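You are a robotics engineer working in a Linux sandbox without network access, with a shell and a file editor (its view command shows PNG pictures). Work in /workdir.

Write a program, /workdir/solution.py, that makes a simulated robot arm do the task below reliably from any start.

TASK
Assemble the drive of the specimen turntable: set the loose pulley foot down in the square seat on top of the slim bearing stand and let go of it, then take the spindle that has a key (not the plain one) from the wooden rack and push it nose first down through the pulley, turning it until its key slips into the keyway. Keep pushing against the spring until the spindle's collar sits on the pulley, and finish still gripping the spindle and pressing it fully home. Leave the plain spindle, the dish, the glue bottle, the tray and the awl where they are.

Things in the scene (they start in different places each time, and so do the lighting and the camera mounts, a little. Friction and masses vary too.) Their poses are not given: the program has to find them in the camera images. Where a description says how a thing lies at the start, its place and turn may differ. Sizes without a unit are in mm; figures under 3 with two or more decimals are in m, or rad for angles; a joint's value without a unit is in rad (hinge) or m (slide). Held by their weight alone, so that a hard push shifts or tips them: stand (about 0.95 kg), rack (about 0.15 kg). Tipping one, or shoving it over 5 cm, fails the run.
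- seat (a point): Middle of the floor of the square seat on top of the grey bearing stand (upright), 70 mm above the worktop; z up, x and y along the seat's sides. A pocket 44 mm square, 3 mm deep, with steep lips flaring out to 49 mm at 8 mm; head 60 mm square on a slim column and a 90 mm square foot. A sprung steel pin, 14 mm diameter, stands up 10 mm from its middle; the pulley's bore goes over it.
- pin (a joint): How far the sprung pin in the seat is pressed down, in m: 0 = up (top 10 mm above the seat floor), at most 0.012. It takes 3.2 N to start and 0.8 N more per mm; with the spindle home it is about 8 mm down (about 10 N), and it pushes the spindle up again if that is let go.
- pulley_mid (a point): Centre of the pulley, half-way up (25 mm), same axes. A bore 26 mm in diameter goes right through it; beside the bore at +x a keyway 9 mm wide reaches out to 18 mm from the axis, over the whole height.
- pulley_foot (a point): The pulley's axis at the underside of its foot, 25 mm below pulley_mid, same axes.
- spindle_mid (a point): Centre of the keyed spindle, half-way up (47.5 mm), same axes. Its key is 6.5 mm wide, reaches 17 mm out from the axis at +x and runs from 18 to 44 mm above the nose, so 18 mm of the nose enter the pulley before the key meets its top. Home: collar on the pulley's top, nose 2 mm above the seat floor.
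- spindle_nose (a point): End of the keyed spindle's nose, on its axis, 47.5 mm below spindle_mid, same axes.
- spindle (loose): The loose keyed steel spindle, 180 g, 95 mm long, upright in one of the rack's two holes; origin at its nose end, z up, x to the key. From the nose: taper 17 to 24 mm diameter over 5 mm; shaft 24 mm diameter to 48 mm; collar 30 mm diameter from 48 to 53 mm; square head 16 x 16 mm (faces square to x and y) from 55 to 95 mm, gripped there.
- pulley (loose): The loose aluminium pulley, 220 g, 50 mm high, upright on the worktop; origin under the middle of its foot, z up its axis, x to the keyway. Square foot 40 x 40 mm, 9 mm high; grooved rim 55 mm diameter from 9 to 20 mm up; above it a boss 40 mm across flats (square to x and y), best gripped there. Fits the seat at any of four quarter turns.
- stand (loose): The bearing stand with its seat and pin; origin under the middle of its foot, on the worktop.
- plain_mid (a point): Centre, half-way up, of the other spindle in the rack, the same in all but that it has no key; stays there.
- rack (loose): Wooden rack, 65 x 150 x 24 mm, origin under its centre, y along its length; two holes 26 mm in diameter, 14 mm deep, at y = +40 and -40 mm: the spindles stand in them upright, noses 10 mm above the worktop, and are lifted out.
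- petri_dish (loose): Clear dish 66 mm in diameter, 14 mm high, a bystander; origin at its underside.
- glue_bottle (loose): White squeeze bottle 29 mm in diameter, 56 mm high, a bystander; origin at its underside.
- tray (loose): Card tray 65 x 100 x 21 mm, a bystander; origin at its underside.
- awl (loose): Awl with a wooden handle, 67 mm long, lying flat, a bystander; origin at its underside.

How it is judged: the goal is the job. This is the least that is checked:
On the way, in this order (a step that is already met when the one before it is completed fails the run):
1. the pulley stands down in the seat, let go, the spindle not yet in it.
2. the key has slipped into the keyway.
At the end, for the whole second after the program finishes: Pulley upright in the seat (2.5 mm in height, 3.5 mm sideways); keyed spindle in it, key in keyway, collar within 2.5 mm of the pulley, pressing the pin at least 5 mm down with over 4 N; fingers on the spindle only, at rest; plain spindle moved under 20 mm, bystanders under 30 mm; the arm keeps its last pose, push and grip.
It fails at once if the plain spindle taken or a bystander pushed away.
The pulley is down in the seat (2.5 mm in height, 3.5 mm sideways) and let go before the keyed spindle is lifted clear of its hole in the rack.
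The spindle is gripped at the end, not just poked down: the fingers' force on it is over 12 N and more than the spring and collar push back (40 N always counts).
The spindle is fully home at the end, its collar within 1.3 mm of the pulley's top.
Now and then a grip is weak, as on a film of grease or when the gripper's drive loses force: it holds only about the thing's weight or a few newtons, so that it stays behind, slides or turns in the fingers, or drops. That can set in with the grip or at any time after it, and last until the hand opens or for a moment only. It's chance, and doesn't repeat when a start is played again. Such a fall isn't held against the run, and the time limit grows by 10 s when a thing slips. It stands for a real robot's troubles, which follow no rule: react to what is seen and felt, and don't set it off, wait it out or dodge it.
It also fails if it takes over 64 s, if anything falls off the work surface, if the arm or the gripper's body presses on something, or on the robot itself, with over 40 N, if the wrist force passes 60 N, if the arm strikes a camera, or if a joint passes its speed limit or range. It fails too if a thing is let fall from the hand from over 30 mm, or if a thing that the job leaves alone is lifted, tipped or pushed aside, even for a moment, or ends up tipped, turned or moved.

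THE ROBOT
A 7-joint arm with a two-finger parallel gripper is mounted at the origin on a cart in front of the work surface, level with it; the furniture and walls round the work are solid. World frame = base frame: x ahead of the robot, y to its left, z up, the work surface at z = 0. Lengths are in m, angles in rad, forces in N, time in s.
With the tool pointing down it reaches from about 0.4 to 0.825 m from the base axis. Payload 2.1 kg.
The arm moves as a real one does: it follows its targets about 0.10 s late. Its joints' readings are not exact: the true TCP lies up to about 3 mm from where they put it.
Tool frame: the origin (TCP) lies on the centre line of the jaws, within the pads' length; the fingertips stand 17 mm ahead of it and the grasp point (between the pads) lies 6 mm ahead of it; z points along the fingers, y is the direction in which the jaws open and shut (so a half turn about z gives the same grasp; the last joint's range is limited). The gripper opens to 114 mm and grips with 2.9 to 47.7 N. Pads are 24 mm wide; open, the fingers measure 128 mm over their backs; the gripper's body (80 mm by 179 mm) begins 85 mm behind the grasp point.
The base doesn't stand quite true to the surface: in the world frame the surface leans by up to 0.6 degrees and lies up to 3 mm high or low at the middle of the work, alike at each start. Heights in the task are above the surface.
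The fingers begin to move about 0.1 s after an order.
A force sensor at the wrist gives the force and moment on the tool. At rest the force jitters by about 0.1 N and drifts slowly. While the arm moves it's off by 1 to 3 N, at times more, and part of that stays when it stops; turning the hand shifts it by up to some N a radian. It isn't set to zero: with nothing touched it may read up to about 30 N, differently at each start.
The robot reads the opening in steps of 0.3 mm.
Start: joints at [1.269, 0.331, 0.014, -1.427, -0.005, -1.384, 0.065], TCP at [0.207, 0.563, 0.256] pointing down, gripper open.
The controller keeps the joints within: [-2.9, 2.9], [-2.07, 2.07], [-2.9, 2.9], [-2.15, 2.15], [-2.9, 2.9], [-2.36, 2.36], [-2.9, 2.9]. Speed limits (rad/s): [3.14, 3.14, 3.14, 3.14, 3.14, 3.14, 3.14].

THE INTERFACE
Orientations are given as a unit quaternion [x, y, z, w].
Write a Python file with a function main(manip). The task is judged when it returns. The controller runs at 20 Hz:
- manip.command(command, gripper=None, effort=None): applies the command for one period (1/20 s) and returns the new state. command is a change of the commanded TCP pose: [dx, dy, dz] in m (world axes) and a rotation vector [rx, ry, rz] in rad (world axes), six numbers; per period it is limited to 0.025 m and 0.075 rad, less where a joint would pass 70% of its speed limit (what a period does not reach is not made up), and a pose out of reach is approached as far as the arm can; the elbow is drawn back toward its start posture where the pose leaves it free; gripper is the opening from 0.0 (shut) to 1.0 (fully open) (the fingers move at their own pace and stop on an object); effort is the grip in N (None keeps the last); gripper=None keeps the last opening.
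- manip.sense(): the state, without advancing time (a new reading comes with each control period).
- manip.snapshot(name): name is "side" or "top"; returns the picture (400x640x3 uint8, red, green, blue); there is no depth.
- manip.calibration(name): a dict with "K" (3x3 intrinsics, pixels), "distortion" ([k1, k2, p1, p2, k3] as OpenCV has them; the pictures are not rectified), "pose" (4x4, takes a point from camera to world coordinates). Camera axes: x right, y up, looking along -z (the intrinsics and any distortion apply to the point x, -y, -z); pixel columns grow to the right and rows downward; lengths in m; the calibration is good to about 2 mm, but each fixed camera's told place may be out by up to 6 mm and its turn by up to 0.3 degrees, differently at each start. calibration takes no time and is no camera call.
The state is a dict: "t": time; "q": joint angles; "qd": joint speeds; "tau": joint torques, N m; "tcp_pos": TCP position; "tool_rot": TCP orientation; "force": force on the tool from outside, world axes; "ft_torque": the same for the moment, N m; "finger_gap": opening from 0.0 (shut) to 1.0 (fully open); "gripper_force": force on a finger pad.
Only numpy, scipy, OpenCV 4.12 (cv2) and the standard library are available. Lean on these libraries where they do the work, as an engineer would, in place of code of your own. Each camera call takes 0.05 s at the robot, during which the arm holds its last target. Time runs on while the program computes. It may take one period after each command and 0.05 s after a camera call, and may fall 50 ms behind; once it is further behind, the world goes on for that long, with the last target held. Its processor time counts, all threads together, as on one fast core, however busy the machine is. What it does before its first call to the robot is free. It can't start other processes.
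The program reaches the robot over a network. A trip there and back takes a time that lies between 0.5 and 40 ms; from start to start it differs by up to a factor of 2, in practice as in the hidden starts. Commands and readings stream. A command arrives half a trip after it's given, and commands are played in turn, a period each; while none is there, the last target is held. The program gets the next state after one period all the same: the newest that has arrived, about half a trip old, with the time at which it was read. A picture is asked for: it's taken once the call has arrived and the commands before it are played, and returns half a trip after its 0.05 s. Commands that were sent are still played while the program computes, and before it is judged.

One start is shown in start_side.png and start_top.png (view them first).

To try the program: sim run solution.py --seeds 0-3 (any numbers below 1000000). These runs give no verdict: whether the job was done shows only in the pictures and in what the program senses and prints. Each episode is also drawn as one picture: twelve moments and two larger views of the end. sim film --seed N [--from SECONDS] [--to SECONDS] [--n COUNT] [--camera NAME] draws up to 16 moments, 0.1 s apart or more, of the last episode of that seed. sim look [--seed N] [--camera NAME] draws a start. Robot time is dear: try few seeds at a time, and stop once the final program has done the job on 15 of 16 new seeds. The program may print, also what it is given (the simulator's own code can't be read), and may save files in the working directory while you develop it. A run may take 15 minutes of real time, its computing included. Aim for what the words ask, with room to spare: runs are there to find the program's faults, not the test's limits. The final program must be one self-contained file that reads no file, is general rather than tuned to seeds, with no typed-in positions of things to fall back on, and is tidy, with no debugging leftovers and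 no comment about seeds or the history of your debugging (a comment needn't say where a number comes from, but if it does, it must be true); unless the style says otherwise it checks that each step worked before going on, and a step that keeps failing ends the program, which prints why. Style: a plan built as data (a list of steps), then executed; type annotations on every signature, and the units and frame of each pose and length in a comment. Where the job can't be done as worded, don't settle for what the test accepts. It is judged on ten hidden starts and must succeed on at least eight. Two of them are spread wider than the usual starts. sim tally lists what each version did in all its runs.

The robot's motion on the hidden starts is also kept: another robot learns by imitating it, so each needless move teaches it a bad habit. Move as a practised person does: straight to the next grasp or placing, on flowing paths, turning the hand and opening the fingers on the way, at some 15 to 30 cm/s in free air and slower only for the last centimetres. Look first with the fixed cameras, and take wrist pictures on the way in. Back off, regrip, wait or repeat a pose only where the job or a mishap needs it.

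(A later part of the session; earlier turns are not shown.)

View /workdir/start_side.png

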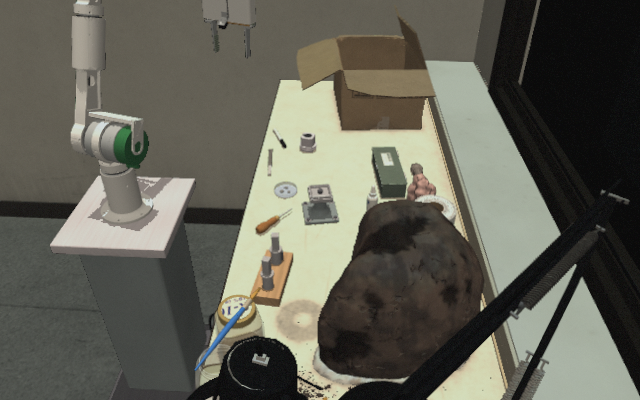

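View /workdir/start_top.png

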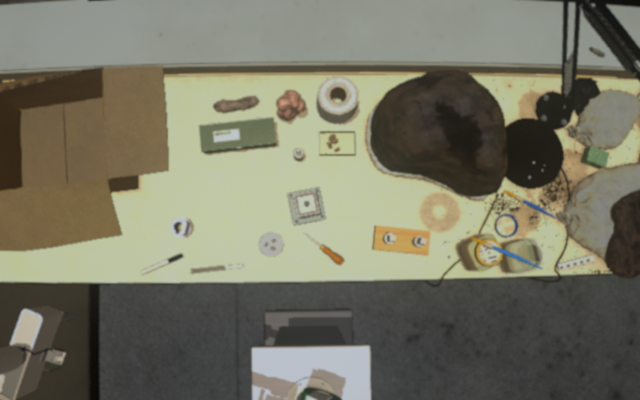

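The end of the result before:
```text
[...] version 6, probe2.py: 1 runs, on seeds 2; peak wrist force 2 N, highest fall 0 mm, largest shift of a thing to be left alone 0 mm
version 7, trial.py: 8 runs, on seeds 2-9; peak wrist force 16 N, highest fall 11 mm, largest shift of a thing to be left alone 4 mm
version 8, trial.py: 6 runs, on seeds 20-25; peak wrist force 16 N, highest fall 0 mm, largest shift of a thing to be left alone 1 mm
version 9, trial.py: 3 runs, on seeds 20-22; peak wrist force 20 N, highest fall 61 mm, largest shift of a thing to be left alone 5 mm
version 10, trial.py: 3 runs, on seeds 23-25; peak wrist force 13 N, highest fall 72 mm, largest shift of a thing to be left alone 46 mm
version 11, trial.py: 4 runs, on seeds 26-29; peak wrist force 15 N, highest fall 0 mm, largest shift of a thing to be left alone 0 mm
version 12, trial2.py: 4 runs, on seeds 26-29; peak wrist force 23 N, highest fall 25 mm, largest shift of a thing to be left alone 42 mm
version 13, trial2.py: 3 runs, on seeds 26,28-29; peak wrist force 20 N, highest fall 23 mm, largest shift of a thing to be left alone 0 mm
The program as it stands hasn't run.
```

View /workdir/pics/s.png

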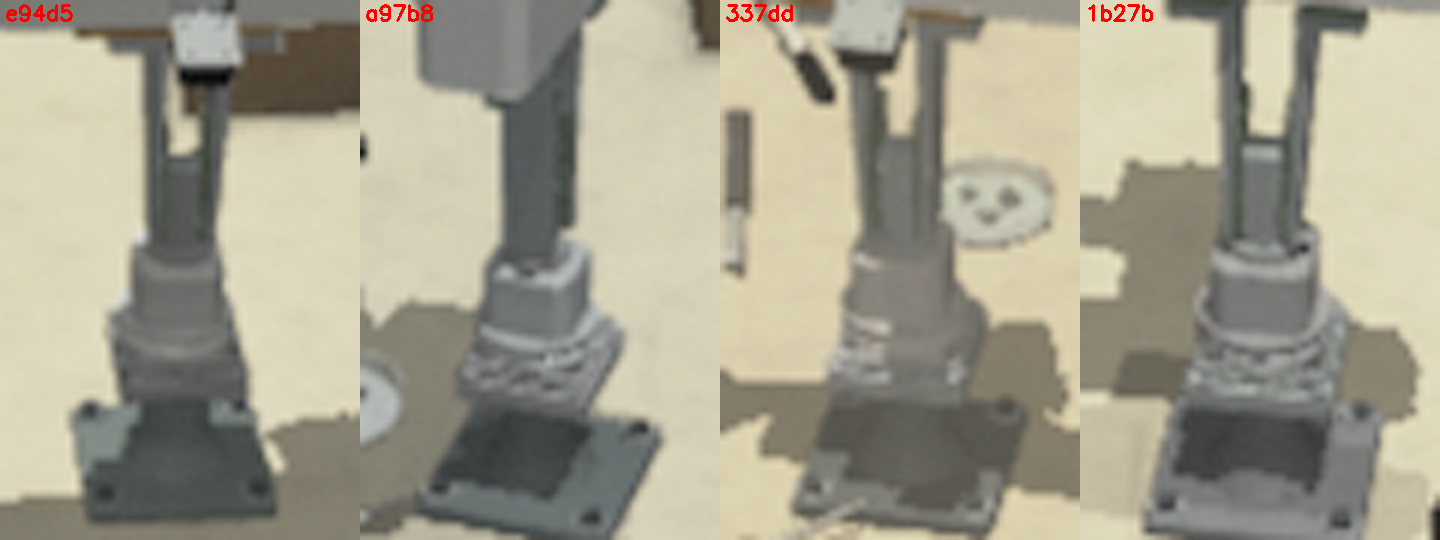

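```bash
cd /workdir && cp vis.py vis1.py && cp ctl.py ctl1.py && python - <<'E'
import re
def rep(a,b):
    global s
    assert s.count(a)==1,(s.count(a),a)
    s=s.replace(a,b)
s=open('vis.py').read()
s='''"""Seat the pulley on the bearing stand, then press the keyed spindle home through it.

The parts are found by fitting drawings of them to the two fixed cameras' pictures, and the cameras
are tied to the robot by where they see its hand. The contacts are made by wrist force. PLAN, near
the end, lists the steps; REMEDIES lists those that are taken after a mishap.

The world frame is the robot's base frame: x ahead, y to the left, z up. Lengths are in m, angles in
rad, forces in N. A part's pose is its x, y and its yaw about z in the world. While the parts are
being fitted, their heights count from the worktop.
"""
'''+s
rep('''    """The pixels of one view on and round a drawing, for comparing similar drawings with."""



    WEIGHING = (2.5 * np.eye(3) - 0.5) / 14
''','''    """The pixels of one view on and round a drawing, for comparing similar drawings with."""

    WEIGHING = (2.5 * np.eye(3) - 0.5) / 14  # on RGB differences: hue counts more than brightness
''')
rep('''        self.seen = view.image[v:v + h, u:u + w][self.mask].astype(np.float32)
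''','''        self.seen = view.image[v:v + h, u:u + w][self.mask].astype(np.float32)
        self.colours: dict[str, Array] = {}  # RGB of each paint in the last comparison
''')
rep('''margin: int) -> Array:
        mask =''','''margin: int) -> Array:
        """Mask of the pixels within `margin` (px) of convex `solids` (world, m)."""
        mask =''')
rep('''light: Sequence[float]) -> Drawing:
''','''light: Sequence[float]) -> Drawing:
    """What `painter` draws for `view` at a world pose: x, y (m), yaw (rad)."""
''')
rep('''class Camera:
''','''class Camera:
    """A fixed camera as its calibration tells it."""
''')
rep('''class View:
''','''class View:
    """A picture and the camera that took it."""
''')
rep('''margin: int = 3) -> None:
''','''margin: int = 3) -> None:
        """Take the pixels to compare from within `margin` (px) of the part as it is now posed."""
''')
rep('''light: Array) -> Array:
        return self.window''','''light: Array) -> Array:
        """Colour differences with the part at world `pose` (m, rad) under `light`."""
        return self.window''')
rep('''light: Array | None = None) -> float:
''','''light: Array | None = None) -> float:
        """The misfit at world `pose` (m, rad) under `light`; by default the present ones."""
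''')
rep('''side: View) -> tuple[Fit, Fit]:
''','''side: View) -> tuple[Fit, Fit]:
    """The stand in the top and the side view; its shadow gives the direction of the light."""
''')
rep('''        above.light = beside.light = min(
            above.light + AROUND[:, :2] * step, key=lambda l: above.cost(light=l) + beside.cost(light=l))''','''        above.light = beside.light = min(
            above.light + AROUND[:, :2] * step,
            key=lambda light: above.cost(light=light) + beside.cost(light=light))''')
rep('''

AROUND = np.indices((3, 3, 1)).reshape(3, -1).T - (1, 1, 0)  # unit pose shifts in x and y
''','')
rep('''KEY_TINTS =''','''AROUND = np.indices((3, 3, 1)).reshape(3, -1).T - (1, 1, 0)  # unit pose shifts in x and y
KEY_TINTS =''')
rep('''def mean_yaw(fits: Sequence[Fit]) -> float:
''','''def mean_yaw(fits: Sequence[Fit]) -> float:
    """A part's yaw (world, rad), averaged over the views."""
''')
rep('''def find_rack(stand: Sequence[Fit]) -> tuple[Fit, Fit]:
''','''def find_rack(stand: Sequence[Fit]) -> tuple[Fit, Fit]:
    """The rack in the views in which the stand was fitted."""
''')
rep('''    def adjust(self) -> None:
''','''    def adjust(self) -> None:
        """Find the errors and the parts' places that best explain all that has been seen."""
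''')
rep('''    for cues, count in (([bore] + outline, 5), ([bore, (top, PULLEY_TOP, 0.020, turns(8, 2 * np.pi)[:, 2])], 15)):''',
'''    bore_above = (top, PULLEY_TOP, 0.020, turns(8, 2 * np.pi)[:, 2])
    for cues, count in (([bore] + outline, 5), ([bore, bore_above], 15)):''')
rep('''        if sum(presence(fit, nothing) - fit''','''        # A true fit explains most of what is seen there and has a dark bore.
        if sum(presence(fit, nothing) - fit''')
rep('''        return [spindle_fit(fit, both, hole, tint if keyed else None) for fit, both, tint in zip(rack, poses, KEY_TINTS)]''',
'''        return [spindle_fit(fit, both, hole, tint if keyed else None)
                for fit, both, tint in zip(rack, poses, KEY_TINTS)]''')
rep('''        near = np.radians([-8, 0, 8]) + poses[0][hole, 2] + wrap(poses[1][hole, 2] - poses[0][hole, 2], QUARTER) / 2
''','''        above, beside = (both[hole, 2] for both in poses)
        near = np.radians([-8, 0, 8]) + above + wrap(beside - above, QUARTER) / 2
''')
rep('''    room = (cv2.distanceTransform(1 - card, cv2.DIST_L2, 3) - cv2.distanceTransform(card, cv2.DIST_L2, 3)) * GRID
''','''    outside, inside = (cv2.distanceTransform(mask, cv2.DIST_L2, 3) for mask in (1 - card, card))
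    room = (outside - inside) * GRID
''')
rep('''    return np.dstack([np.maximum(grey, 0.3), (plan[..., 0] - plan[..., 2]) / (grey + 0.3) * 1.5]).astype(np.float32)''',
'''    warmth = (plan[..., 0] - plan[..., 2]) / (grey + 0.3) * 1.5
    return np.dstack([np.maximum(grey, 0.3), warmth]).astype(np.float32)''')
rep('''    `rack`, `in_rack` (the spindle) and `stand` are the earlier fits; `keyway_yaw` is in the world (rad)."""''',
'''    `rack`, `in_rack` (the spindle) and `stand` are the earlier fits; `keyway_yaw` is a world
    yaw (rad)."""''')
rep('''        self.parts[name] = z, np.vstack([fit.view.camera.project(np.r_[fit.pose[:2], z]) for fit in fits])
''','''        pixels = [fit.view.camera.project(np.r_[fit.pose[:2], z]) for fit in fits]
        self.parts[name] = z, np.vstack(pixels)
''')
rep('''            for i, (camera, error) in enumerate(zip(self.cameras, (errors * self.SPREAD)[:12].reshape(2, 6))):
                eye = camera.eye
''','''            for i, error in enumerate((errors * self.SPREAD)[:12].reshape(2, 6)):
                camera, eye = self.cameras[i], self.cameras[i].eye
''')
rep('''GRID = 0.003                                  # m''','''GRID = 0.003  # m''')
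rep('''    # Worktop height (m) at the middle of SEARCH and its slopes in x and y, from touching it.''','''    # Worktop height (world, m) at the middle of SEARCH and its slopes in x and y, from touching it.''')
rep('''opening: float) -> list[Array]:
    """The gripper's body, its top and the fingers, `opening` (m) apart, as world points (m)."""''','''opening: float) -> list[Array]:
    """The gripper's body, its top and the fingers, `opening` (m) apart, as world points (m).

    `tcp` (m) and `rotation` are the tool's pose in the world."""''')
open('vis.py','w').write(s)

s=open('ctl.py').read()
rep('''    def tcp(self) -> Array:
''','''    def tcp(self) -> Array:
        """TCP position as read (world, m)."""
''')
rep('''    def rotation(self) -> Rotation:
''','''    def rotation(self) -> Rotation:
        """Tool orientation as read (tool to world)."""
''')
rep('''    def opening(self) -> float:
''','''    def opening(self) -> float:
        """Gap between the pads (m)."""
''')
rep('''        self.goal = self.sent = self.tcp
        self.sent_rotation = self.rotation
        self.yaw = float(np.arctan2(*self.rotation.as_matrix()[1::-1, 0]))
''','''        self.goal = self.tcp  # world, m
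        self.yaw = float(np.arctan2(*self.rotation.as_matrix()[1::-1, 0]))  # world, rad
        self.sent, self.sent_rotation = self.tcp, self.rotation  # the pose commanded (world, m)
''')
rep('''        """Command one period; what is not given stays as it was. `opening` is in m.
''','''        """Command one period: `goal` (world, m), `yaw` (rad), `opening` (m); None keeps the last.
''')
rep('''        """Move straight to `goal` (world, m)."""''','''        """Move straight to `goal` (world, m), the jaws going to `opening` (m)."""''')
rep('''        """Arc up, across and down to `goal` (world, m) and `yaw` (rad).
''','''        """Arc up, across and down to `goal` (world, m) and `yaw` (rad), the jaws going to `opening` (m).
''')
rep('''class Part:
''','''class Part:
    """How a part is gripped."""
''')
rep('''        self.cameras = {name: Camera(*(np.array(told[name][key]) for key in ("K", "distortion", "pose")), blur)
                        for name, blur in (("top", 0.85), ("side", 0.6))}''','''        self.cameras = {
            name: Camera(*(np.array(told[name][key]) for key in ("K", "distortion", "pose")), blur)
            for name, blur in (("top", 0.85), ("side", 0.6))}''')
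rep('''    Points and heights are in the world frame (m), yaws about world z (rad), unless noted."""

''','''    Points and heights are in the world frame (m), yaws about world z (rad), unless noted."""

    # Set as the steps go by:
    stand: Sequence[Fit]
    rack: Sequence[Fit]
    spindle: Sequence[Fit]
    room: Callable[[Array], float]  # see overhang_room
    key_yaw: float                  # world, rad: the key before the spindle is taken
    key_doubts: list[float]         # rad: what key_yaw may be out by, likeliest first
    keyway_yaw: float               # world, rad: the keyway once the pulley is seated
    pick_yaw: float                 # world, rad: the hand as it takes the pulley,
    place_yaw: float                # as it seats the pulley,
    insert_yaw: float               # and as it inserts the spindle
    origin: Array                   # world, m: the TCP where the held part was gripped
    bore: Array                     # world, m: middle of the seated pulley's top

''')
rep('''    def look(self) -> list[View]:
''','''    def look(self) -> list[View]:
        """The top and the side view, taken now."""
''')
rep('''views: Sequence[View]) -> None:
        self.survey.add_hand''','''views: Sequence[View]) -> None:
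        """Enter the hand, at rest since `views` were taken, in the survey."""
        self.survey.add_hand''')
rep('''    def find_parts(self) -> None:
''','''    def find_parts(self) -> None:
        """Find stand, rack, pulley and keyed spindle, and choose how to turn the hand."""
''')
rep('''"""Cost of hand yaws at a part: near''','''"""Cost of hand yaws (rad) at a part: near''')
rep('''near the last joint's limit, or with the body by the overhang."""''','''near the last joint's limit, or by the overhang."""''')
rep('''"""Cost, and hand yaws to take and to insert the spindle, coming from hand yaw `start`."""''','''"""Cost, and hand yaws (world, rad) to take and to insert the spindle, coming from `start`."""''')
rep('''        cost = (take - start) ** 2 + (insert - take) ** 2 + self.strain("spindle", take) + self.strain("stand", insert)
        return min(zip(cost, take, insert))''','''        strain = self.strain("spindle", take) + self.strain("stand", insert)
        return min(zip((take - start) ** 2 + (insert - take) ** 2 + strain, take, insert))''')
rep('''        """Pick the quarter turns of the grasp and in the seat that turn the hand least over the job."""''','''        """Pick the quarter turns of the grasp and in the seat that turn the hand least over the job.

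        `keyway_yaw` (world, rad) is that of the pulley where it stands."""''')
rep('''            (pick_cost + seat_cost + (seat - pick) ** 2 + self.spindle_turns(seat, keyway_yaw + seat - pick)[0], pick, seat)
''','''            (pick_cost + seat_cost + (seat - pick) ** 2
             + self.spindle_turns(seat, keyway_yaw + seat - pick)[0], pick, seat)
''')
rep('''self.place_yaw - self.pick_yaw  # once it is seated''','''self.place_yaw - self.pick_yaw''')
rep('''"""The TCP position that puts the held part's base at `point`, with the hand at `yaw`."""''','''"""The TCP position that puts the held part's base at `point` (world, m), at hand `yaw` (rad)."""''')
rep('''"""The TCP height with the held''','''"""The TCP height (world, m) with the held''')
rep('''    def reach(self, yaw: float, leave: tuple[float, float], arrive: tuple[float, float], short: float) -> None:
        """Bring the open jaws round the part, `short` (m) high, then correct by sight of the hand."""
        arm, part = self.arm, self.part
        arm.travel(self.survey.point(part.name, self.base + part.grasp + short), yaw, leave, arrive, part.opening)
''','''    def reach(self, yaw: float, leave: Clearance, arrive: Clearance, short: float) -> None:
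        """Bring the open jaws round the part, `short` (m) high, then correct by sight of the hand."""
        arm, part = self.arm, self.part
        goal = self.survey.point(part.name, self.base + part.grasp + short)
        arm.travel(goal, yaw, leave, arrive, part.opening)
''')
rep('''    def grip(self) -> None:
''','''    def grip(self) -> None:
        """Shut the jaws and check the part's width and the force."""
''')
rep('''        self.held = arm.rotation.inv().apply(self.survey.point(part.name, self.base) - arm.tcp) * (1, 0, 1)
''','''        base = self.survey.point(part.name, self.base)
        self.held = arm.rotation.inv().apply(base - arm.tcp) * (1, 0, 1)
''')
rep('''        if self.arm.opening < self.part.width - 0.003:
            raise Mishap(f"the {self.part.name} slipped out of the fingers", f"look for the {self.part.name}")''','''        name = self.part.name
        if self.arm.opening < self.part.width - 0.003:
            raise Mishap(f"the {name} slipped out of the fingers", f"look for the {name}")''')
rep('''    def carry(self, goal: Array, yaw: float, leave: tuple[float, float], arrive: tuple[float, float]) -> None:
        """Carry the part; if the grip weakens while it is still over its place, put it back."""
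        arm = self.arm
''','''    def carry(self, goal: Array, yaw: float, leave: Clearance, arrive: Clearance) -> None:
        """Take the TCP to `goal` (world, m) and `yaw` (rad), minding the grip.

        If that weakens while the part is still over its place, the part is put back."""
        arm, name = self.arm, self.part.name
''')
rep('''f"the grip on the {self.part.name} weakened", f"put the {self.part.name} back")''','''f"the grip on the {name} weakened", f"put the {name} back")''')
rep('''        arm.travel(goal, yaw, leave, arrive, cruise=self.survey.point("stand", CARRY_HEIGHT)[2] + self.held[2], watch=watch)''','''        cruise = self.survey.point("stand", CARRY_HEIGHT)[2] + self.held[2]
        arm.travel(goal, yaw, leave, arrive, cruise=cruise, watch=watch)''')
rep('''leave: tuple[float, float], arrive: tuple[float, float],
               opening''','''leave: Clearance, arrive: Clearance,
               opening''')
rep('''        `leave` and `arrive` are each a TCP height (world, m) and how far (m) the TCP may stray
        sideways from that end of the path while it is lower; the arc peaks at height `cruise` or
        more. `watch` is called every period; once it returns True the hand comes no further down."""''','''        The arc peaks at TCP height `cruise` (world, m) or more. `watch` is called every period;
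        once it returns True the hand comes no further down."""''')
rep('''WRIST_RANGE = 2.5  # rad that the hand's yaw may differ from its bearing from the base
''','''WRIST_RANGE = 2.5  # rad that the hand's yaw may differ from its bearing from the base
# At one end of a path: a TCP height (world, m), and how far (m) the TCP may be off to the side below it.
Clearance = tuple[float, float]
''')
rep('''    def reach_pulley(self) -> None:
''','''    def reach_pulley(self) -> None:
        """Come down round the pulley's boss."""
''')
rep('''    def carry_pulley(self) -> None:
''','''    def carry_pulley(self) -> None:
        """Bring the pulley's foot just over the seat's lips."""
''')
rep('''    def seat_pulley(self) -> None:
''','''    def seat_pulley(self) -> None:
        """Lower the pulley until it stops, and check that this is at the seat's floor."""
''')
rep('''"the pulley stopped early: it slid in the fingers or is not down"''','''"the pulley has slid in the fingers or is not down"''')
rep('''    def release_pulley(self) -> None:
''','''    def release_pulley(self) -> None:
        """Ease off and open the jaws."""
''')
rep('''    def reach_spindle(self) -> None:
''','''    def reach_spindle(self) -> None:
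        """Rise clear of the pulley and come down round the keyed spindle's head."""
''')
rep('''    def carry_spindle(self) -> None:
''','''    def carry_spindle(self) -> None:
        """Bring the nose just over the bore, key over keyway, unless it is in the bore already."""
''')
rep('''    def enter_keyway(self) -> None:
''','''    def enter_keyway(self) -> None:
        """Lower the spindle until its key is in; if it stops on the way, feel for bore or keyway."""
''')
rep('''    def press_home(self) -> None:
''','''    def press_home(self) -> None:
        """Press against the spring until the collar stops, and keep a push on it."""
''')
rep('''        sank = arm.press(17.0, home - 0.010, lambda z: np.interp(z - home, (0.003, 0.012), (0.012, 0.035)),
                         self.watch_grip)''','''        sank = arm.press(17.0, home - 0.010,
                         lambda z: np.interp(z - home, (0.003, 0.012), (0.012, 0.035)), self.watch_grip)''')
rep('''                    pace = 0.014 if abs(wrap(arm.yaw - middle, QUARTER)) < 0.3 else 0.045  # rad per period
''','''                    near = abs(wrap(arm.yaw - middle, QUARTER)) < 0.3
                    pace = 0.014 if near else 0.045  # rad per period
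''')
rep('''    def regrip(self) -> None:
''','''    def regrip(self) -> None:
        """Open the jaws a little and return to where the part was gripped."""
''')
rep('''    def put_back(self) -> None:
''','''    def put_back(self) -> None:
        """Lower the part where it was taken from until it stands."""
''')
rep('''        arm.travel(goal, np.clip(arm.yaw, bearing - 2.0, bearing + 2.0), (arm.goal[2] + 0.045, 0.004), (0.0, 1.0))
''','''        yaw = np.clip(arm.yaw, bearing - 2.0, bearing + 2.0)
        arm.travel(goal, yaw, (arm.goal[2] + 0.045, 0.004), (0.0, 1.0))
''')
rep('''        goal = np.r_[0.48 * np.cos(bearing), 0.48 * np.sin(bearing), 0.26]
''','''        goal = np.r_[0.48 * np.cos(bearing), 0.48 * np.sin(bearing), 0.26]  # world, m
''')
rep('''    def look_for_pulley(self) -> str:
''','''    def look_for_pulley(self) -> str:
        """See whether the pulley is in the seat, on its lips or on the worktop; names the next step."""
''')
rep('''    def look_for_spindle(self) -> None:
        found = find_spindle_again(self.stand_back(), self.rack, self.spindle, self.stand,
                                   self.keyway_yaw)''','''    def look_for_spindle(self) -> None:
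        """See whether the spindle stands in the rack or in the pulley."""
        found = find_spindle_again(self.stand_back(), self.rack, self.spindle, self.stand, self.keyway_yaw)''')
rep('''def main(manip: Any) -> None:
''','''def main(manip: Any) -> None:
    """Work through PLAN; a mishap leads to the step it names, or ends the program."""
''')
open('ctl.py','w').write(s)
E
sh mk.sh; grep -v 'print(.DBG' build.py > solution.py; awk 'length>108{print FILENAME": "FNR": "length}' solution.py; python -m pyflakes solution.py; python - <<'E'
import ast
t=ast.parse(open('/workdir/solution.py').read())
for n in ast.walk(t):
    if isinstance(n,ast.FunctionDef):
        if n.returns is None or any(a.annotation is None and a.arg!='self' for a in n.args.args): print('unannotated',n.name)
src=open('/workdir/solution.py').read()
import re
for n in ast.walk(t):
    if isinstance(n,(ast.FunctionDef,ast.ClassDef)) and len(re.findall(r'\b'+n.name+r'\b',src))<2: print('unused',n.name)
    if isinstance(n,ast.Name) and isinstance(n.ctx,ast.Store) and len(re.findall(r'\b'+n.id+r'\b',src))<2: print('unused',n.id)
E
grep -n -i 'seed\|DBG' solution.py; sed -n '/moving the arm/,$p' solution.py
```

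```text
unused main
unused __post_init__
# ---------------------------------------------------------------- moving the arm

PERIOD = 0.05      # s
GRIP = 46.0        # N
QUARTERS = np.arange(-2, 3) * QUARTER
WRIST_RANGE = 2.5  # rad that the hand's yaw may differ from its bearing from the base
# At one end of a path: a TCP height (world, m), and how far (m) the TCP may be off to the side below it.
Clearance = tuple[float, float]


class Mishap(Exception):
    """A step did not work; `resume` names the step to go on from, if there is one."""

    def __init__(self, why: str, resume: str | None = None) -> None:
        super().__init__(why)
        self.resume = resume


def pointing_down(yaw: float) -> Rotation:
    """Tool orientation in the world: fingers down, tool x at `yaw` (rad) from world x."""
    return Rotation.from_euler("xz", [np.pi, yaw])


def ease(u: Array) -> Array:
    """Smooth progress from 0 to 1 for a level move or a turn."""
    u = np.clip(u, 0, 1)
    return u * u * (3 - 2 * u)


def ease_gently(u: Array) -> Array:
    """Minimum-jerk progress from 0 to 1, for leaving or nearing a part."""
    u = np.clip(u, 0, 1)
    return u ** 3 * (10 - 15 * u + 6 * u * u)


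def time_share(profile: Callable[[Array], Array], done: float, whole: float) -> float:
    """The share of a move's time after which `done` of its `whole` length (m) is covered."""
    u = np.linspace(0, 1, 50)
    return float(np.interp(done / max(whole, 1e-6), profile(u), u))


class Arm:
    """Streams TCP goals (world, m; yaw in rad, fingers down) to the robot."""

    def __init__(self, manip: Any) -> None:
        self.manip = manip
        self.state = manip.sense()
        self.goal = self.tcp  # world, m
        self.yaw = float(np.arctan2(*self.rotation.as_matrix()[1::-1, 0]))  # world, rad
        self.sent, self.sent_rotation = self.tcp, self.rotation  # the pose commanded (world, m)
        # The arm settles a little off its commands; the trims (world, m and rad) make up for it.
        self.trim, self.turn_trim = np.zeros(3), np.zeros(3)
        self.force_zero = np.zeros(3)   # N, tool frame
        self.forces: list[Array] = []   # N, tool frame
        self.touched = 0.0              # world, m: the TCP's height when the present load set in

    @property
    def tcp(self) -> Array:
        """TCP position as read (world, m)."""
        return np.array(self.state["tcp_pos"])

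    @property
    def rotation(self) -> Rotation:
        """Tool orientation as read (tool to world)."""
        return Rotation.from_quat(self.state["tool_rot"])

    @property
    def opening(self) -> float:
        """Gap between the pads (m)."""
        return self.state["finger_gap"] * FULL_OPENING

    @property
    def grips_firmly(self) -> bool:
        return self.state["gripper_force"] > 0.88 * GRIP

    @property
    def force(self) -> Array:
        """Force on the tool (world, N) since `zero_force`."""
        return self.rotation.apply(np.mean(self.forces[-2:], axis=0) - self.force_zero)

    def zero_force(self, axes: int = 3) -> None:
        """Take the wrist's reading along the first `axes` tool axes as zero."""
        self.force_zero[:axes] = np.mean(self.forces[-3:], axis=0)[:axes]
        self.touched = self.tcp[2]

    def step(self, goal: Array | None = None, yaw: float | None = None,
             opening: float | None = None, boost: float = 0.0) -> None:
        """Command one period: `goal` (world, m), `yaw` (rad), `opening` (m); None keeps the last.

        The shoulder and elbow stick as a lift begins, which would swing the hand 4 mm inward:
        `boost` (0 to 1) leads them by that much."""
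        self.goal = self.goal if goal is None else np.array(goal)
        self.yaw = self.yaw if yaw is None else yaw
        x, y = self.goal[:2] / np.linalg.norm(self.goal[:2])
        lead, tilt = boost * np.array([[0.0035 * x, 0.0035 * y, 0.004], [0.007 * y, -0.007 * x, 0]])
        move = np.clip(self.goal + self.trim + lead - self.sent, -0.018, 0.018)
        wanted = Rotation.from_rotvec(self.turn_trim + tilt) * pointing_down(self.yaw)
        swing = (wanted * self.sent_rotation.inv()).as_rotvec()
        swing *= min(1.0, 0.074 / max(np.linalg.norm(swing), 1e-9))
        self.sent, self.sent_rotation = self.sent + move, Rotation.from_rotvec(swing) * self.sent_rotation
        self.state = self.manip.command(np.r_[move, swing],
                                        None if opening is None else opening / FULL_OPENING, GRIP)
        self.forces.append(self.rotation.inv().apply(self.state["force"]))

    def wait(self, periods: int) -> None:
        for _ in range(periods):
            self.step()

    def retrim(self, gain: float) -> None:
        """With the hand at rest in free air: take out a share of its offset from the goal."""
        self.trim += gain * (self.goal - self.tcp)
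        self.turn_trim += gain * (pointing_down(self.yaw) * self.rotation.inv()).as_rotvec()

    def glide(self, goal: Array, seconds: float, opening: float | None = None) -> None:
        """Move straight to `goal` (world, m), the jaws going to `opening` (m)."""
        start, count = self.goal, round(seconds / PERIOD)
        for share in ease_gently(np.arange(1, count + 1) / count):
            self.step(start + share * (goal - start), opening=opening)

    def travel(self, goal: Array, yaw: float, leave: Clearance, arrive: Clearance,
               opening: float | None = None, cruise: float = 0.0,
               watch: Callable[[], bool] = lambda: False) -> None:
        """Arc up, across and down to `goal` (world, m) and `yaw` (rad), the jaws going to `opening` (m).

        The arc peaks at TCP height `cruise` (world, m) or more. `watch` is called every period;
        once it returns True the hand comes no further down."""
        start, start_yaw = self.goal, self.yaw
        peak = max(cruise, start[2], goal[2], leave[0] + 0.008, arrive[0] + 0.008)
        rise, fall = peak - start[2], peak - goal[2]
        across = np.linalg.norm(goal[:2] - start[:2])
        rise_time, fall_time = 0.45 + rise / 0.19, 0.45 + fall / 0.2
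        across_time = max(0.3 + across / 0.24, abs(yaw - start_yaw) / 0.95)
        across_start = max(0.0, rise_time * time_share(ease_gently, leave[0] - start[2], rise)
                           - across_time * time_share(ease, leave[1], across))
        fall_start = max(across_start + across_time * time_share(ease, across - arrive[1], across)
                         - fall_time * time_share(ease_gently, peak - arrive[0], fall),
                         across_start + across_time - fall_time, rise_time * 0.8 * (rise > 0))
        fallen, stay_up = 0.0, False
        for t in np.arange(PERIOD, fall_start + fall_time + PERIOD, PERIOD):
            share = ease((t - across_start) / across_time)
            fallen = fallen if stay_up else fall * ease_gently((t - fall_start) / fall_time)
            z = start[2] + rise * ease_gently(t / rise_time) - fallen
            self.step(np.r_[start[:2] + share * (goal[:2] - start[:2]), z],
                      start_yaw + share * (yaw - start_yaw), opening if share > 0.2 else None,
                      np.interp(t, (0, 0.1, 0.4, 0.8), (0, 1, 0.6, 0)) * (rise > 0.02))
            stay_up = watch() or stay_up

    def lean(self, speed: float, push: float) -> float:
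        """The next goal height (world, m) when sinking at up to `speed` (m/s) to `push` (N)."""
        load = self.force[2]
        if load >= push / 2:
            speed = np.clip((push - load) * 0.0012, -0.012, speed)
        z = self.goal[2] - speed * PERIOD
        return max(z, self.tcp[2] - 0.001) if load > push else z

    def press(self, push: float, floor: float, speed: Callable[[float], float],
              watch: Callable[[], object]) -> float | None:
        """Sink until stopped with `push` (N); returns how far (m) the hand sank under load.

        Returns None on reaching TCP height `floor` (world, m). `speed` gives m/s for a height.
        The hand gives way up to 5 mm to sideways forces, so that chamfers can guide the part."""
        start, heights = self.goal[:2], []
        for _ in range(200):
            sideways = self.force[:2]
            give = sideways * max(0.0, 1 - 1.5 / max(np.linalg.norm(sideways), 1e-6)) * 0.0018
            xy = self.goal[:2] + np.clip(give, -0.008, 0.008) * PERIOD
            xy = np.clip(xy, start - 0.005, start + 0.005)
            self.step(np.r_[xy, self.lean(speed(self.goal[2]), push)])
            watch()
            z, load = self.tcp[2], self.force[2]
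            self.touched = self.touched if load > 2.5 else z
            if z < floor:
                return None
            heights = heights + [z] if load > 0.7 * push else []
            if len(heights) >= 4 and heights[-4] - z < 0.0002:
                return self.touched - z
        raise Mishap("the hand neither sinks nor meets a firm stop")

    def shut(self) -> None:
        """Close the jaws until they grip firmly, or have stopped without doing so."""
        openings, firm = [], 0
        while firm < 2 and len(openings) < 30 and (len(openings) < 7 or np.ptp(openings[-4:]) > 0.0004):
            self.step(opening=0.0)
            openings.append(self.opening)
            firm = firm + 1 if self.grips_firmly else 0

    def open_to(self, opening: float, enough: float) -> None:
        """Open the jaws to `opening` (m), returning as soon as they are `enough` (m) apart."""
        for _ in range(25):
            self.step(opening=opening)
            if self.opening > enough:
                return
        raise Mishap("the gripper does not open")


# ---------------------------------------------------------------- the job

@dataclass(frozen=True)
class Part:
    """How a part is gripped."""
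    name: str
    width: float    # m across the gripped flats
    opening: float  # m between the jaws when they are open for it
    grasp: float    # m from its base up to the TCP


PULLEY = Part("pulley", 0.040, 0.070, 0.024 + FINGERTIP)
# The fingertips end just over the collar, which stops the spindle if it slides under the push.
SPINDLE = Part("spindle", 0.016, 0.040, 0.057 + FINGERTIP)
CARRY_HEIGHT = 0.106  # m above the worktop: a carried part clears the glue bottle's nozzle


class Job:
    """What is known of the scene, and the steps that act on it.

    Points and heights are in the world frame (m), yaws about world z (rad), unless noted."""

    # Set as the steps go by:
    stand: Sequence[Fit]
    rack: Sequence[Fit]
    spindle: Sequence[Fit]
    room: Callable[[Array], float]  # see overhang_room
    key_yaw: float                  # world, rad: the key before the spindle is taken
    key_doubts: list[float]         # rad: what key_yaw may be out by, likeliest first
    keyway_yaw: float               # world, rad: the keyway once the pulley is seated
    pick_yaw: float                 # world, rad: the hand as it takes the pulley,
    place_yaw: float                # as it seats the pulley,
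    insert_yaw: float               # and as it inserts the spindle
    origin: Array                   # world, m: the TCP where the held part was gripped
    bore: Array                     # world, m: middle of the seated pulley's top

    def __init__(self, manip: Any) -> None:
        self.manip = manip
        self.arm = Arm(manip)
        told = {name: manip.calibration(name) for name in ("top", "side")}
        self.cameras = {
            name: Camera(*(np.array(told[name][key]) for key in ("K", "distortion", "pose")), blur)
            for name, blur in (("top", 0.85), ("side", 0.6))}
        self.survey = Survey(list(self.cameras.values()))
        self.part = PULLEY        # the part being handled
        self.base = 0.0           # m: height of its base above the worktop where it stands
        self.held = np.zeros(3)   # m, tool frame: from the TCP to its base
        self.slipped = False      # its grip has been weak since it was last closed

    # ------------------------------------------------------------ seeing and deciding

    def look(self) -> list[View]:
        """The top and the side view, taken now."""
        return [View(camera, self.manip.snapshot(name).astype(np.float32))
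                for name, camera in self.cameras.items()]

    def sight_hand(self, views: Sequence[View]) -> None:
        """Enter the hand, at rest since `views` were taken, in the survey."""
        self.survey.add_hand(views, self.arm.tcp, self.arm.rotation, self.arm.opening)

    def note(self, name: str, fits: Sequence[Fit], z: float) -> None:
        """Enter a part seen round height z (m above the worktop) in the survey."""
        self.survey.add_part(name, fits, z)
        self.survey.adjust()

    def find_parts(self) -> None:
        """Find stand, rack, pulley and keyed spindle, and choose how to turn the hand."""
        views = self.look()
        self.stand = find_stand(*views)
        self.rack = find_rack(self.stand)
        pulley = find_pulley(self.stand, [self.stand[0].pose[:2], *rack_holes(self.rack[0].pose)])
        if pulley is None:
            raise Mishap("the pulley is not to be seen", "find the parts")
        self.spindle, self.key_doubts = find_keyed_spindle(self.rack)
        self.survey.add_part("stand", self.stand, 0.05)
        self.survey.add_part("spindle", self.spindle, 0.07)
        self.note("pulley", pulley, 0.04)
        self.room = overhang_room(views[0])
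        self.key_yaw = mean_yaw(self.spindle)
        self.choose_pulley_turns(mean_yaw(pulley))

    def strain(self, name: str, yaws: Array) -> Array:
        """Cost of hand yaws (rad) at a part: near the last joint's limit, or by the overhang."""
        xy = self.survey.places[name]
        swing = np.abs(yaws - np.arctan2(xy[1], xy[0]))
        body = np.column_stack([np.repeat([-0.024, 0.024], 13), np.tile(np.linspace(-0.09, 0.09, 13), 2)])
        room = np.array([self.room(place(body, np.r_[xy, yaw])) for yaw in yaws])
        return 100 * (swing > WRIST_RANGE) + np.maximum(swing - 1.5, 0) + 300 * np.maximum(0.03 - room, 0)

    def spindle_turns(self, start: float, keyway_yaw: float) -> tuple[float, float, float]:
        """Cost, and hand yaws (world, rad) to take and to insert the spindle, coming from `start`."""
        take = wrap(self.key_yaw, QUARTER) + QUARTERS
        insert = take + wrap(keyway_yaw - self.key_yaw)
        strain = self.strain("spindle", take) + self.strain("stand", insert)
        return min(zip((take - start) ** 2 + (insert - take) ** 2 + strain, take, insert))

    def choose_pulley_turns(self, keyway_yaw: float) -> None:
        """Pick the quarter turns of the grasp and in the seat that turn the hand least over the job.

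        `keyway_yaw` (world, rad) is that of the pulley where it stands."""
        picks, seats = (wrap(yaw, QUARTER) + QUARTERS for yaw in (keyway_yaw, self.stand[0].pose[2]))
        pick_costs = (picks - self.arm.yaw) ** 2 + self.strain("pulley", picks)
        _, self.pick_yaw, self.place_yaw = min(
< truncated lines 301-312 >
...The TCP height (world, m) with the held spindle's nose `depth` (m) below the pulley's top."""
        return self.bore[2] - depth + self.held[2]

    # ------------------------------------------------------------ handling either part

    def reach(self, yaw: float, leave: Clearance, arrive: Clearance, short: float) -> None:
        """Bring the open jaws round the part, `short` (m) high, then correct by sight of the hand."""
        arm, part = self.arm, self.part
        goal = self.survey.point(part.name, self.base + part.grasp + short)
        arm.travel(goal, yaw, leave, arrive, part.opening)
        arm.wait(2)
        views = self.look()
        arm.step()
        arm.retrim(1.0 if not self.survey.hands else 0.3)
        self.sight_hand(views)
        arm.glide(self.survey.point(part.name, self.base + part.grasp), 0.25, part.width + 0.012)

    def grip(self) -> None:
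        """Shut the jaws and check the part's width and the force."""
        arm, part = self.arm, self.part
        arm.zero_force()
        arm.shut()
        if abs(arm.opening - part.width) > 0.002:
            raise Mishap(f"the jaws shut to {arm.opening * 1000:.0f} mm, not on the {part.name}'s flats",
                         f"look for the {part.name}")
        self.origin, self.slipped = arm.goal, False
        if not arm.grips_firmly:
            raise Mishap(f"the grip on the {part.name} is weak", f"regrip the {part.name}")
        # The jaws centre the part along their own axis, the tool's y.
        base = self.survey.point(part.name, self.base)
        self.held = arm.rotation.inv().apply(base - arm.tcp) * (1, 0, 1)

    def watch_grip(self) -> bool:
        """Fail if the part has left the fingers; tell whether it may have slid in them."""
        name = self.part.name
        if self.arm.opening < self.part.width - 0.003:
            raise Mishap(f"the {name} slipped out of the fingers", f"look for the {name}")
        self.slipped |= not self.arm.grips_firmly
        return self.slipped

    def carry(self, goal: Array, yaw: float, leave: Clearance, arrive: Clearance) -> None:
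        """Take the TCP to `goal` (world, m) and `yaw` (rad), minding the grip.

        If that weakens while the part is still over its place, the part is put back."""
        arm, name = self.arm, self.part.name

        def watch() -> bool:
            if self.watch_grip() and np.linalg.norm(arm.goal[:2] - self.origin[:2]) < 0.004:
                raise Mishap(f"the grip on the {name} weakened", f"put the {name} back")
            return self.slipped

        cruise = self.survey.point("stand", CARRY_HEIGHT)[2] + self.held[2]
        arm.travel(goal, yaw, leave, arrive, cruise=cruise, watch=watch)

    # ------------------------------------------------------------ the pulley

    def reach_pulley(self) -> None:
        """Come down round the pulley's boss."""
        over = self.survey.point("pulley", self.base + PULLEY.grasp + 0.1)[2]
        self.reach(self.pick_yaw, (0.0, 1.0), (over, 0.025), 0.003)

    def carry_pulley(self) -> None:
        """Bring the pulley's foot just over the seat's lips."""
        goal = self.tcp_for(self.survey.point("stand", SEAT_LIP + 0.004), self.place_yaw)
        self.carry(goal, self.place_yaw, (goal[2] + 0.012, 0.018), (goal[2] + 0.006, 0.008))

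    def seat_pulley(self) -> None:
        """Lower the pulley until it stops, and check that this is at the seat's floor."""
        arm = self.arm
        seated = self.tcp_for(self.survey.point("stand", SEAT_FLOOR), self.place_yaw)[2]
        arm.wait(2)
        arm.zero_force()
        if arm.press(5.0, seated - 0.008, lambda z: 0.018, self.watch_grip) is None:
            raise Mishap("the pulley meets no seat", "look for the pulley")
        if arm.tcp[2] > seated + 0.0025:
            raise Mishap("the pulley has slid in the fingers or is not down", "look for the pulley")
        self.bore = arm.tcp + arm.rotation.apply(self.held) + (0, 0, PULLEY_TOP)
        if self.slipped:
            self.bore[2] = self.survey.point("stand", SEAT_FLOOR + PULLEY_TOP)[2]

    def release_pulley(self) -> None:
        """Ease off and open the jaws."""
        arm = self.arm
        arm.step(np.r_[arm.goal[:2], arm.tcp[2] + 0.0005])
        views = self.look()
        arm.step(opening=PULLEY.opening)
        self.sight_hand(views)
        arm.open_to(PULLEY.opening, PULLEY.width + 0.006)
        self.part, self.base = SPINDLE, RACK_FLOOR

    # ------------------------------------------------------------ the spindle

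    def reach_spindle(self) -> None:
        """Rise clear of the pulley and come down round the keyed spindle's head."""
        _, take_yaw, self.insert_yaw = self.spindle_turns(self.arm.yaw, self.keyway_yaw)
        over = self.survey.point("spindle", self.base + SPINDLE_TOP + FINGERTIP + 0.006)[2]
        self.reach(take_yaw, (self.bore[2] + FINGERTIP + 0.006, 0.004), (over, 0.003), 0.001)

    def carry_spindle(self) -> None:
        """Bring the nose just over the bore, key over keyway, unless it is in the bore already."""
        goal = self.tcp_for(self.bore + (0, 0, 0.004), self.insert_yaw)
        if self.base < SEAT_FLOOR:
            self.carry(goal, self.insert_yaw, (goal[2] - 0.012, 0.008), (goal[2] + 0.006, 0.010))

    def enter_keyway(self) -> None:
        """Lower the spindle until its key is in; if it stops on the way, feel for bore or keyway."""
        arm = self.arm
        arm.wait(2)
        arm.zero_force()
        key_down = self.height_for(KEY_START)
        sank = arm.press(6.0, key_down - 0.009, lambda z: 0.025, self.watch_grip)
        # A spindle that hangs low in the fingers meets the spring early, which then gives way.
        if sank is None or (sank > 0.002 and arm.grips_firmly):
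            return
        if arm.tcp[2] > key_down + 0.013 and not self.slipped:
            self.find_bore()
            raise Mishap("the spindle's nose missed the bore", "turn the key into the keyway")
        self.turn_key()

    def turn_key(self) -> None:
        """Turn the spindle, pressing lightly, past each likely place of the keyway until it drops."""
        arm = self.arm
        landed, bearing = arm.tcp[2], np.arctan2(self.bore[1], self.bore[0])
        for doubt in self.key_doubts:
            middle = bearing + wrap(self.insert_yaw - doubt - bearing)
            sweep = np.copysign(np.radians(14), middle - arm.yaw)
            for yaw in np.clip([middle + sweep, middle - sweep], bearing - 2.7, bearing + 2.7):
                while abs(yaw - arm.yaw) > 1e-6:
                    near = abs(wrap(arm.yaw - middle, QUARTER)) < 0.3
                    pace = 0.014 if near else 0.045  # rad per period
                    arm.step(np.r_[arm.goal[:2], arm.lean(0.008, 4.0)],
                             arm.yaw + np.clip(yaw - arm.yaw, -pace, pace))
                    self.watch_grip()
                    if arm.tcp[2] < landed - 0.0008:
                        arm.zero_force(axes=2)  # turning has shifted the sideways reading
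                        return
        raise Mishap("the key does not find the keyway")

    def press_home(self) -> None:
        """Press against the spring until the collar stops, and keep a push on it."""
        arm = self.arm
        home = self.height_for(COLLAR)
        sank = arm.press(17.0, home - 0.010,
                         lambda z: np.interp(z - home, (0.003, 0.012), (0.012, 0.035)), self.watch_grip)
        arm.step(np.r_[arm.goal[:2], arm.tcp[2] - 0.0012])
        arm.wait(3)
        if sank is None:
            raise Mishap("the spindle meets no stop")
        if not arm.grips_firmly:
            raise Mishap("the grip on the spindle is weak", "regrip the spindle in the pulley")
        # Home is where the spring's travel ends, even if the spindle has slid in the fingers.
        if arm.tcp[2] > home + 0.003 and sank < 0.003:
            raise Mishap("the spindle stopped short of home", "search for the keyway")
        if arm.tcp[2] > home + 0.020:
            raise Mishap("only the spindle's end is gripped", "regrip the spindle in the pulley")

    # ------------------------------------------------------------ after a mishap

    def regrip(self) -> None:
        """Open the jaws a little and return to where the part was gripped."""
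        self.arm.open_to(self.part.width + 0.016, self.part.width + 0.008)
        self.arm.glide(self.origin, 0.2 + 5 * np.linalg.norm(self.origin - self.arm.goal))

    def put_back(self) -> None:
        """Lower the part where it was taken from until it stands."""
        arm = self.arm
        arm.glide(np.r_[self.origin[:2], arm.tcp[2]], 0.15)
        arm.press(4.0, self.origin[2] + 0.001,
                  lambda z: np.interp(z - self.origin[2], (0.0, 0.03), (0.025, 0.06)), self.watch_grip)

    def regrip_in_pulley(self) -> None:
        """Let the spring lift the spindle, take a fresh grip on it and note where it now hangs."""
        arm = self.arm
        nose = self.bore[2] - PIN_DEPTH
        arm.glide(arm.goal + (0, 0, 0.012), 0.4)
        arm.open_to(SPINDLE.width + 0.012, SPINDLE.width + 0.006)
        goal = np.r_[arm.goal[:2], nose + SPINDLE.grasp]
        arm.glide(goal, 0.15 + 12 * abs(goal[2] - arm.goal[2]))
        arm.shut()
        self.held[2], self.slipped = arm.tcp[2] - nose, False
        arm.zero_force()

    def find_bore(self) -> None:
        """With the nose resting on the pulley's top: hop round in widening rings until it sinks."""
        arm = self.arm
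        top = arm.tcp
        for offset in np.vstack([disc(0.009)[::4], disc(0.018)[::2]]):
            arm.glide(np.r_[arm.goal[:2], top[2] + 0.002], 0.2)
            arm.glide(np.r_[top[:2] + offset, top[2] + 0.002], 0.25)
            if arm.press(5.0, top[2] - 0.006, lambda z: 0.015, self.watch_grip) is None:
                self.bore[:2] += arm.tcp[:2] - top[:2]
                return
        raise Mishap("the spindle's nose does not find the bore")

    def stand_back(self) -> list[View]:
        """Let go, take the arm out of both cameras' way, and look."""
        arm = self.arm
        arm.step(arm.tcp)
        arm.open_to(self.part.opening, self.part.width + 0.012)
        bearing = min(np.arctan2(arm.goal[1], arm.goal[0]) + 0.75, 1.15)
        goal = np.r_[0.48 * np.cos(bearing), 0.48 * np.sin(bearing), 0.26]  # world, m
        yaw = np.clip(arm.yaw, bearing - 2.0, bearing + 2.0)
        arm.travel(goal, yaw, (arm.goal[2] + 0.045, 0.004), (0.0, 1.0))
        arm.wait(2)
        return self.look()

    def look_for_pulley(self) -> str:
        """See whether the pulley is in the seat, on its lips or on the worktop; names the next step."""
        views = self.stand_back()
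        pulley, self.base = find_pulley_on_stand(views, self.stand), SEAT_FLOOR
        if pulley:
            self.note("pulley", pulley, SEAT_FLOOR + 0.04)
            above, beside = ((fit.pose - under.pose)[:2] for fit, under in zip(pulley, self.stand))
            # To the side camera a pulley that stands too high seems further off.
            if np.linalg.norm(above) < 0.0038 and np.linalg.norm(beside - above) < 0.004:
                self.bore = self.survey.point("pulley", SEAT_FLOOR + PULLEY_TOP)
                self.keyway_yaw = mean_yaw(pulley)
                self.part, self.base = SPINDLE, RACK_FLOOR
                return "reach for the spindle"
            self.base = SEAT_LIP - 0.002
        else:
            self.stand, self.base = find_stand(*views), 0.0
            pulley = find_pulley(self.stand, [self.stand[0].pose[:2], *rack_holes(self.rack[0].pose)])
            if pulley is None:
                raise Mishap("the pulley has fallen over or is out of sight")
            self.survey.add_part("stand", self.stand, 0.05)
        self.note("pulley", pulley, self.base + 0.04)
        self.choose_pulley_turns(mean_yaw(pulley))
        return "reach for the pulley"

    def look_for_spindle(self) -> None:
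        """See whether the spindle stands in the rack or in the pulley."""
        found = find_spindle_again(self.stand_back(), self.rack, self.spindle, self.stand, self.keyway_yaw)
        if found is None:
            raise Mishap("the spindle stands neither in the rack nor in the pulley")
        fits, self.base = found
        self.note("spindle", fits, self.base + 0.06)
        # Its key may be hidden now: take the quarter turn nearest to where the key last was.
        last = self.key_yaw if self.base == RACK_FLOOR else self.keyway_yaw
        self.key_yaw = last + wrap(mean_yaw(fits) - last, QUARTER)


# ---------------------------------------------------------------- the plan

@dataclass(frozen=True)
class Step:
    name: str
    action: Callable[[Job], str | None]  # may return the name of the step to go on with
    then: str | None = None              # for a remedy: the step that follows it otherwise


PLAN = [
    Step("find the parts", Job.find_parts),
    Step("reach for the pulley", Job.reach_pulley),
    Step("grip the pulley", Job.grip),
    Step("carry the pulley", Job.carry_pulley),
    Step("seat the pulley", Job.seat_pulley),
    Step("let go of the pulley", Job.release_pulley),
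    Step("reach for the spindle", Job.reach_spindle),
    Step("grip the spindle", Job.grip),
    Step("carry the spindle", Job.carry_spindle),
    Step("turn the key into the keyway", Job.enter_keyway),
    Step("press the spindle home", Job.press_home),
]
REMEDIES = [
    Step("put the pulley back", Job.put_back, "regrip the pulley"),
    Step("regrip the pulley", Job.regrip, "grip the pulley"),
    Step("look for the pulley", Job.look_for_pulley),
    Step("put the spindle back", Job.put_back, "regrip the spindle"),
    Step("regrip the spindle", Job.regrip, "grip the spindle"),
    Step("search for the keyway", Job.turn_key, "press the spindle home"),
    Step("regrip the spindle in the pulley", Job.regrip_in_pulley, "press the spindle home"),
    Step("look for the spindle", Job.look_for_spindle, "reach for the spindle"),
]
TRIES = 4  # times a step may be begun


def main(manip: Any) -> None:
    """Work through PLAN; a mishap leads to the step it names, or ends the program."""
    job = Job(manip)
    steps = {step.name: step for step in PLAN + REMEDIES}
    following = {step.name: after.name for step, after in zip(PLAN, PLAN[1:])}
    begun: Counter[str] = Counter()
    name = PLAN[0].name
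    while name:
        begun[name] += 1
        if begun[name] > TRIES:
            print(f"Giving up: '{name}' was tried {TRIES} times.")
            return
        try:
            name = steps[name].action(job) or steps[name].then or following.get(name)
        except Mishap as mishap:
            print(f"{manip.sense()['t']:.1f} s, {name}: {mishap}.")
            if mishap.resume is None:
                print("Giving up: there is no remedy for that.")
                return
            name = mishap.resume
    print("Done: the spindle is held fully home.")
```

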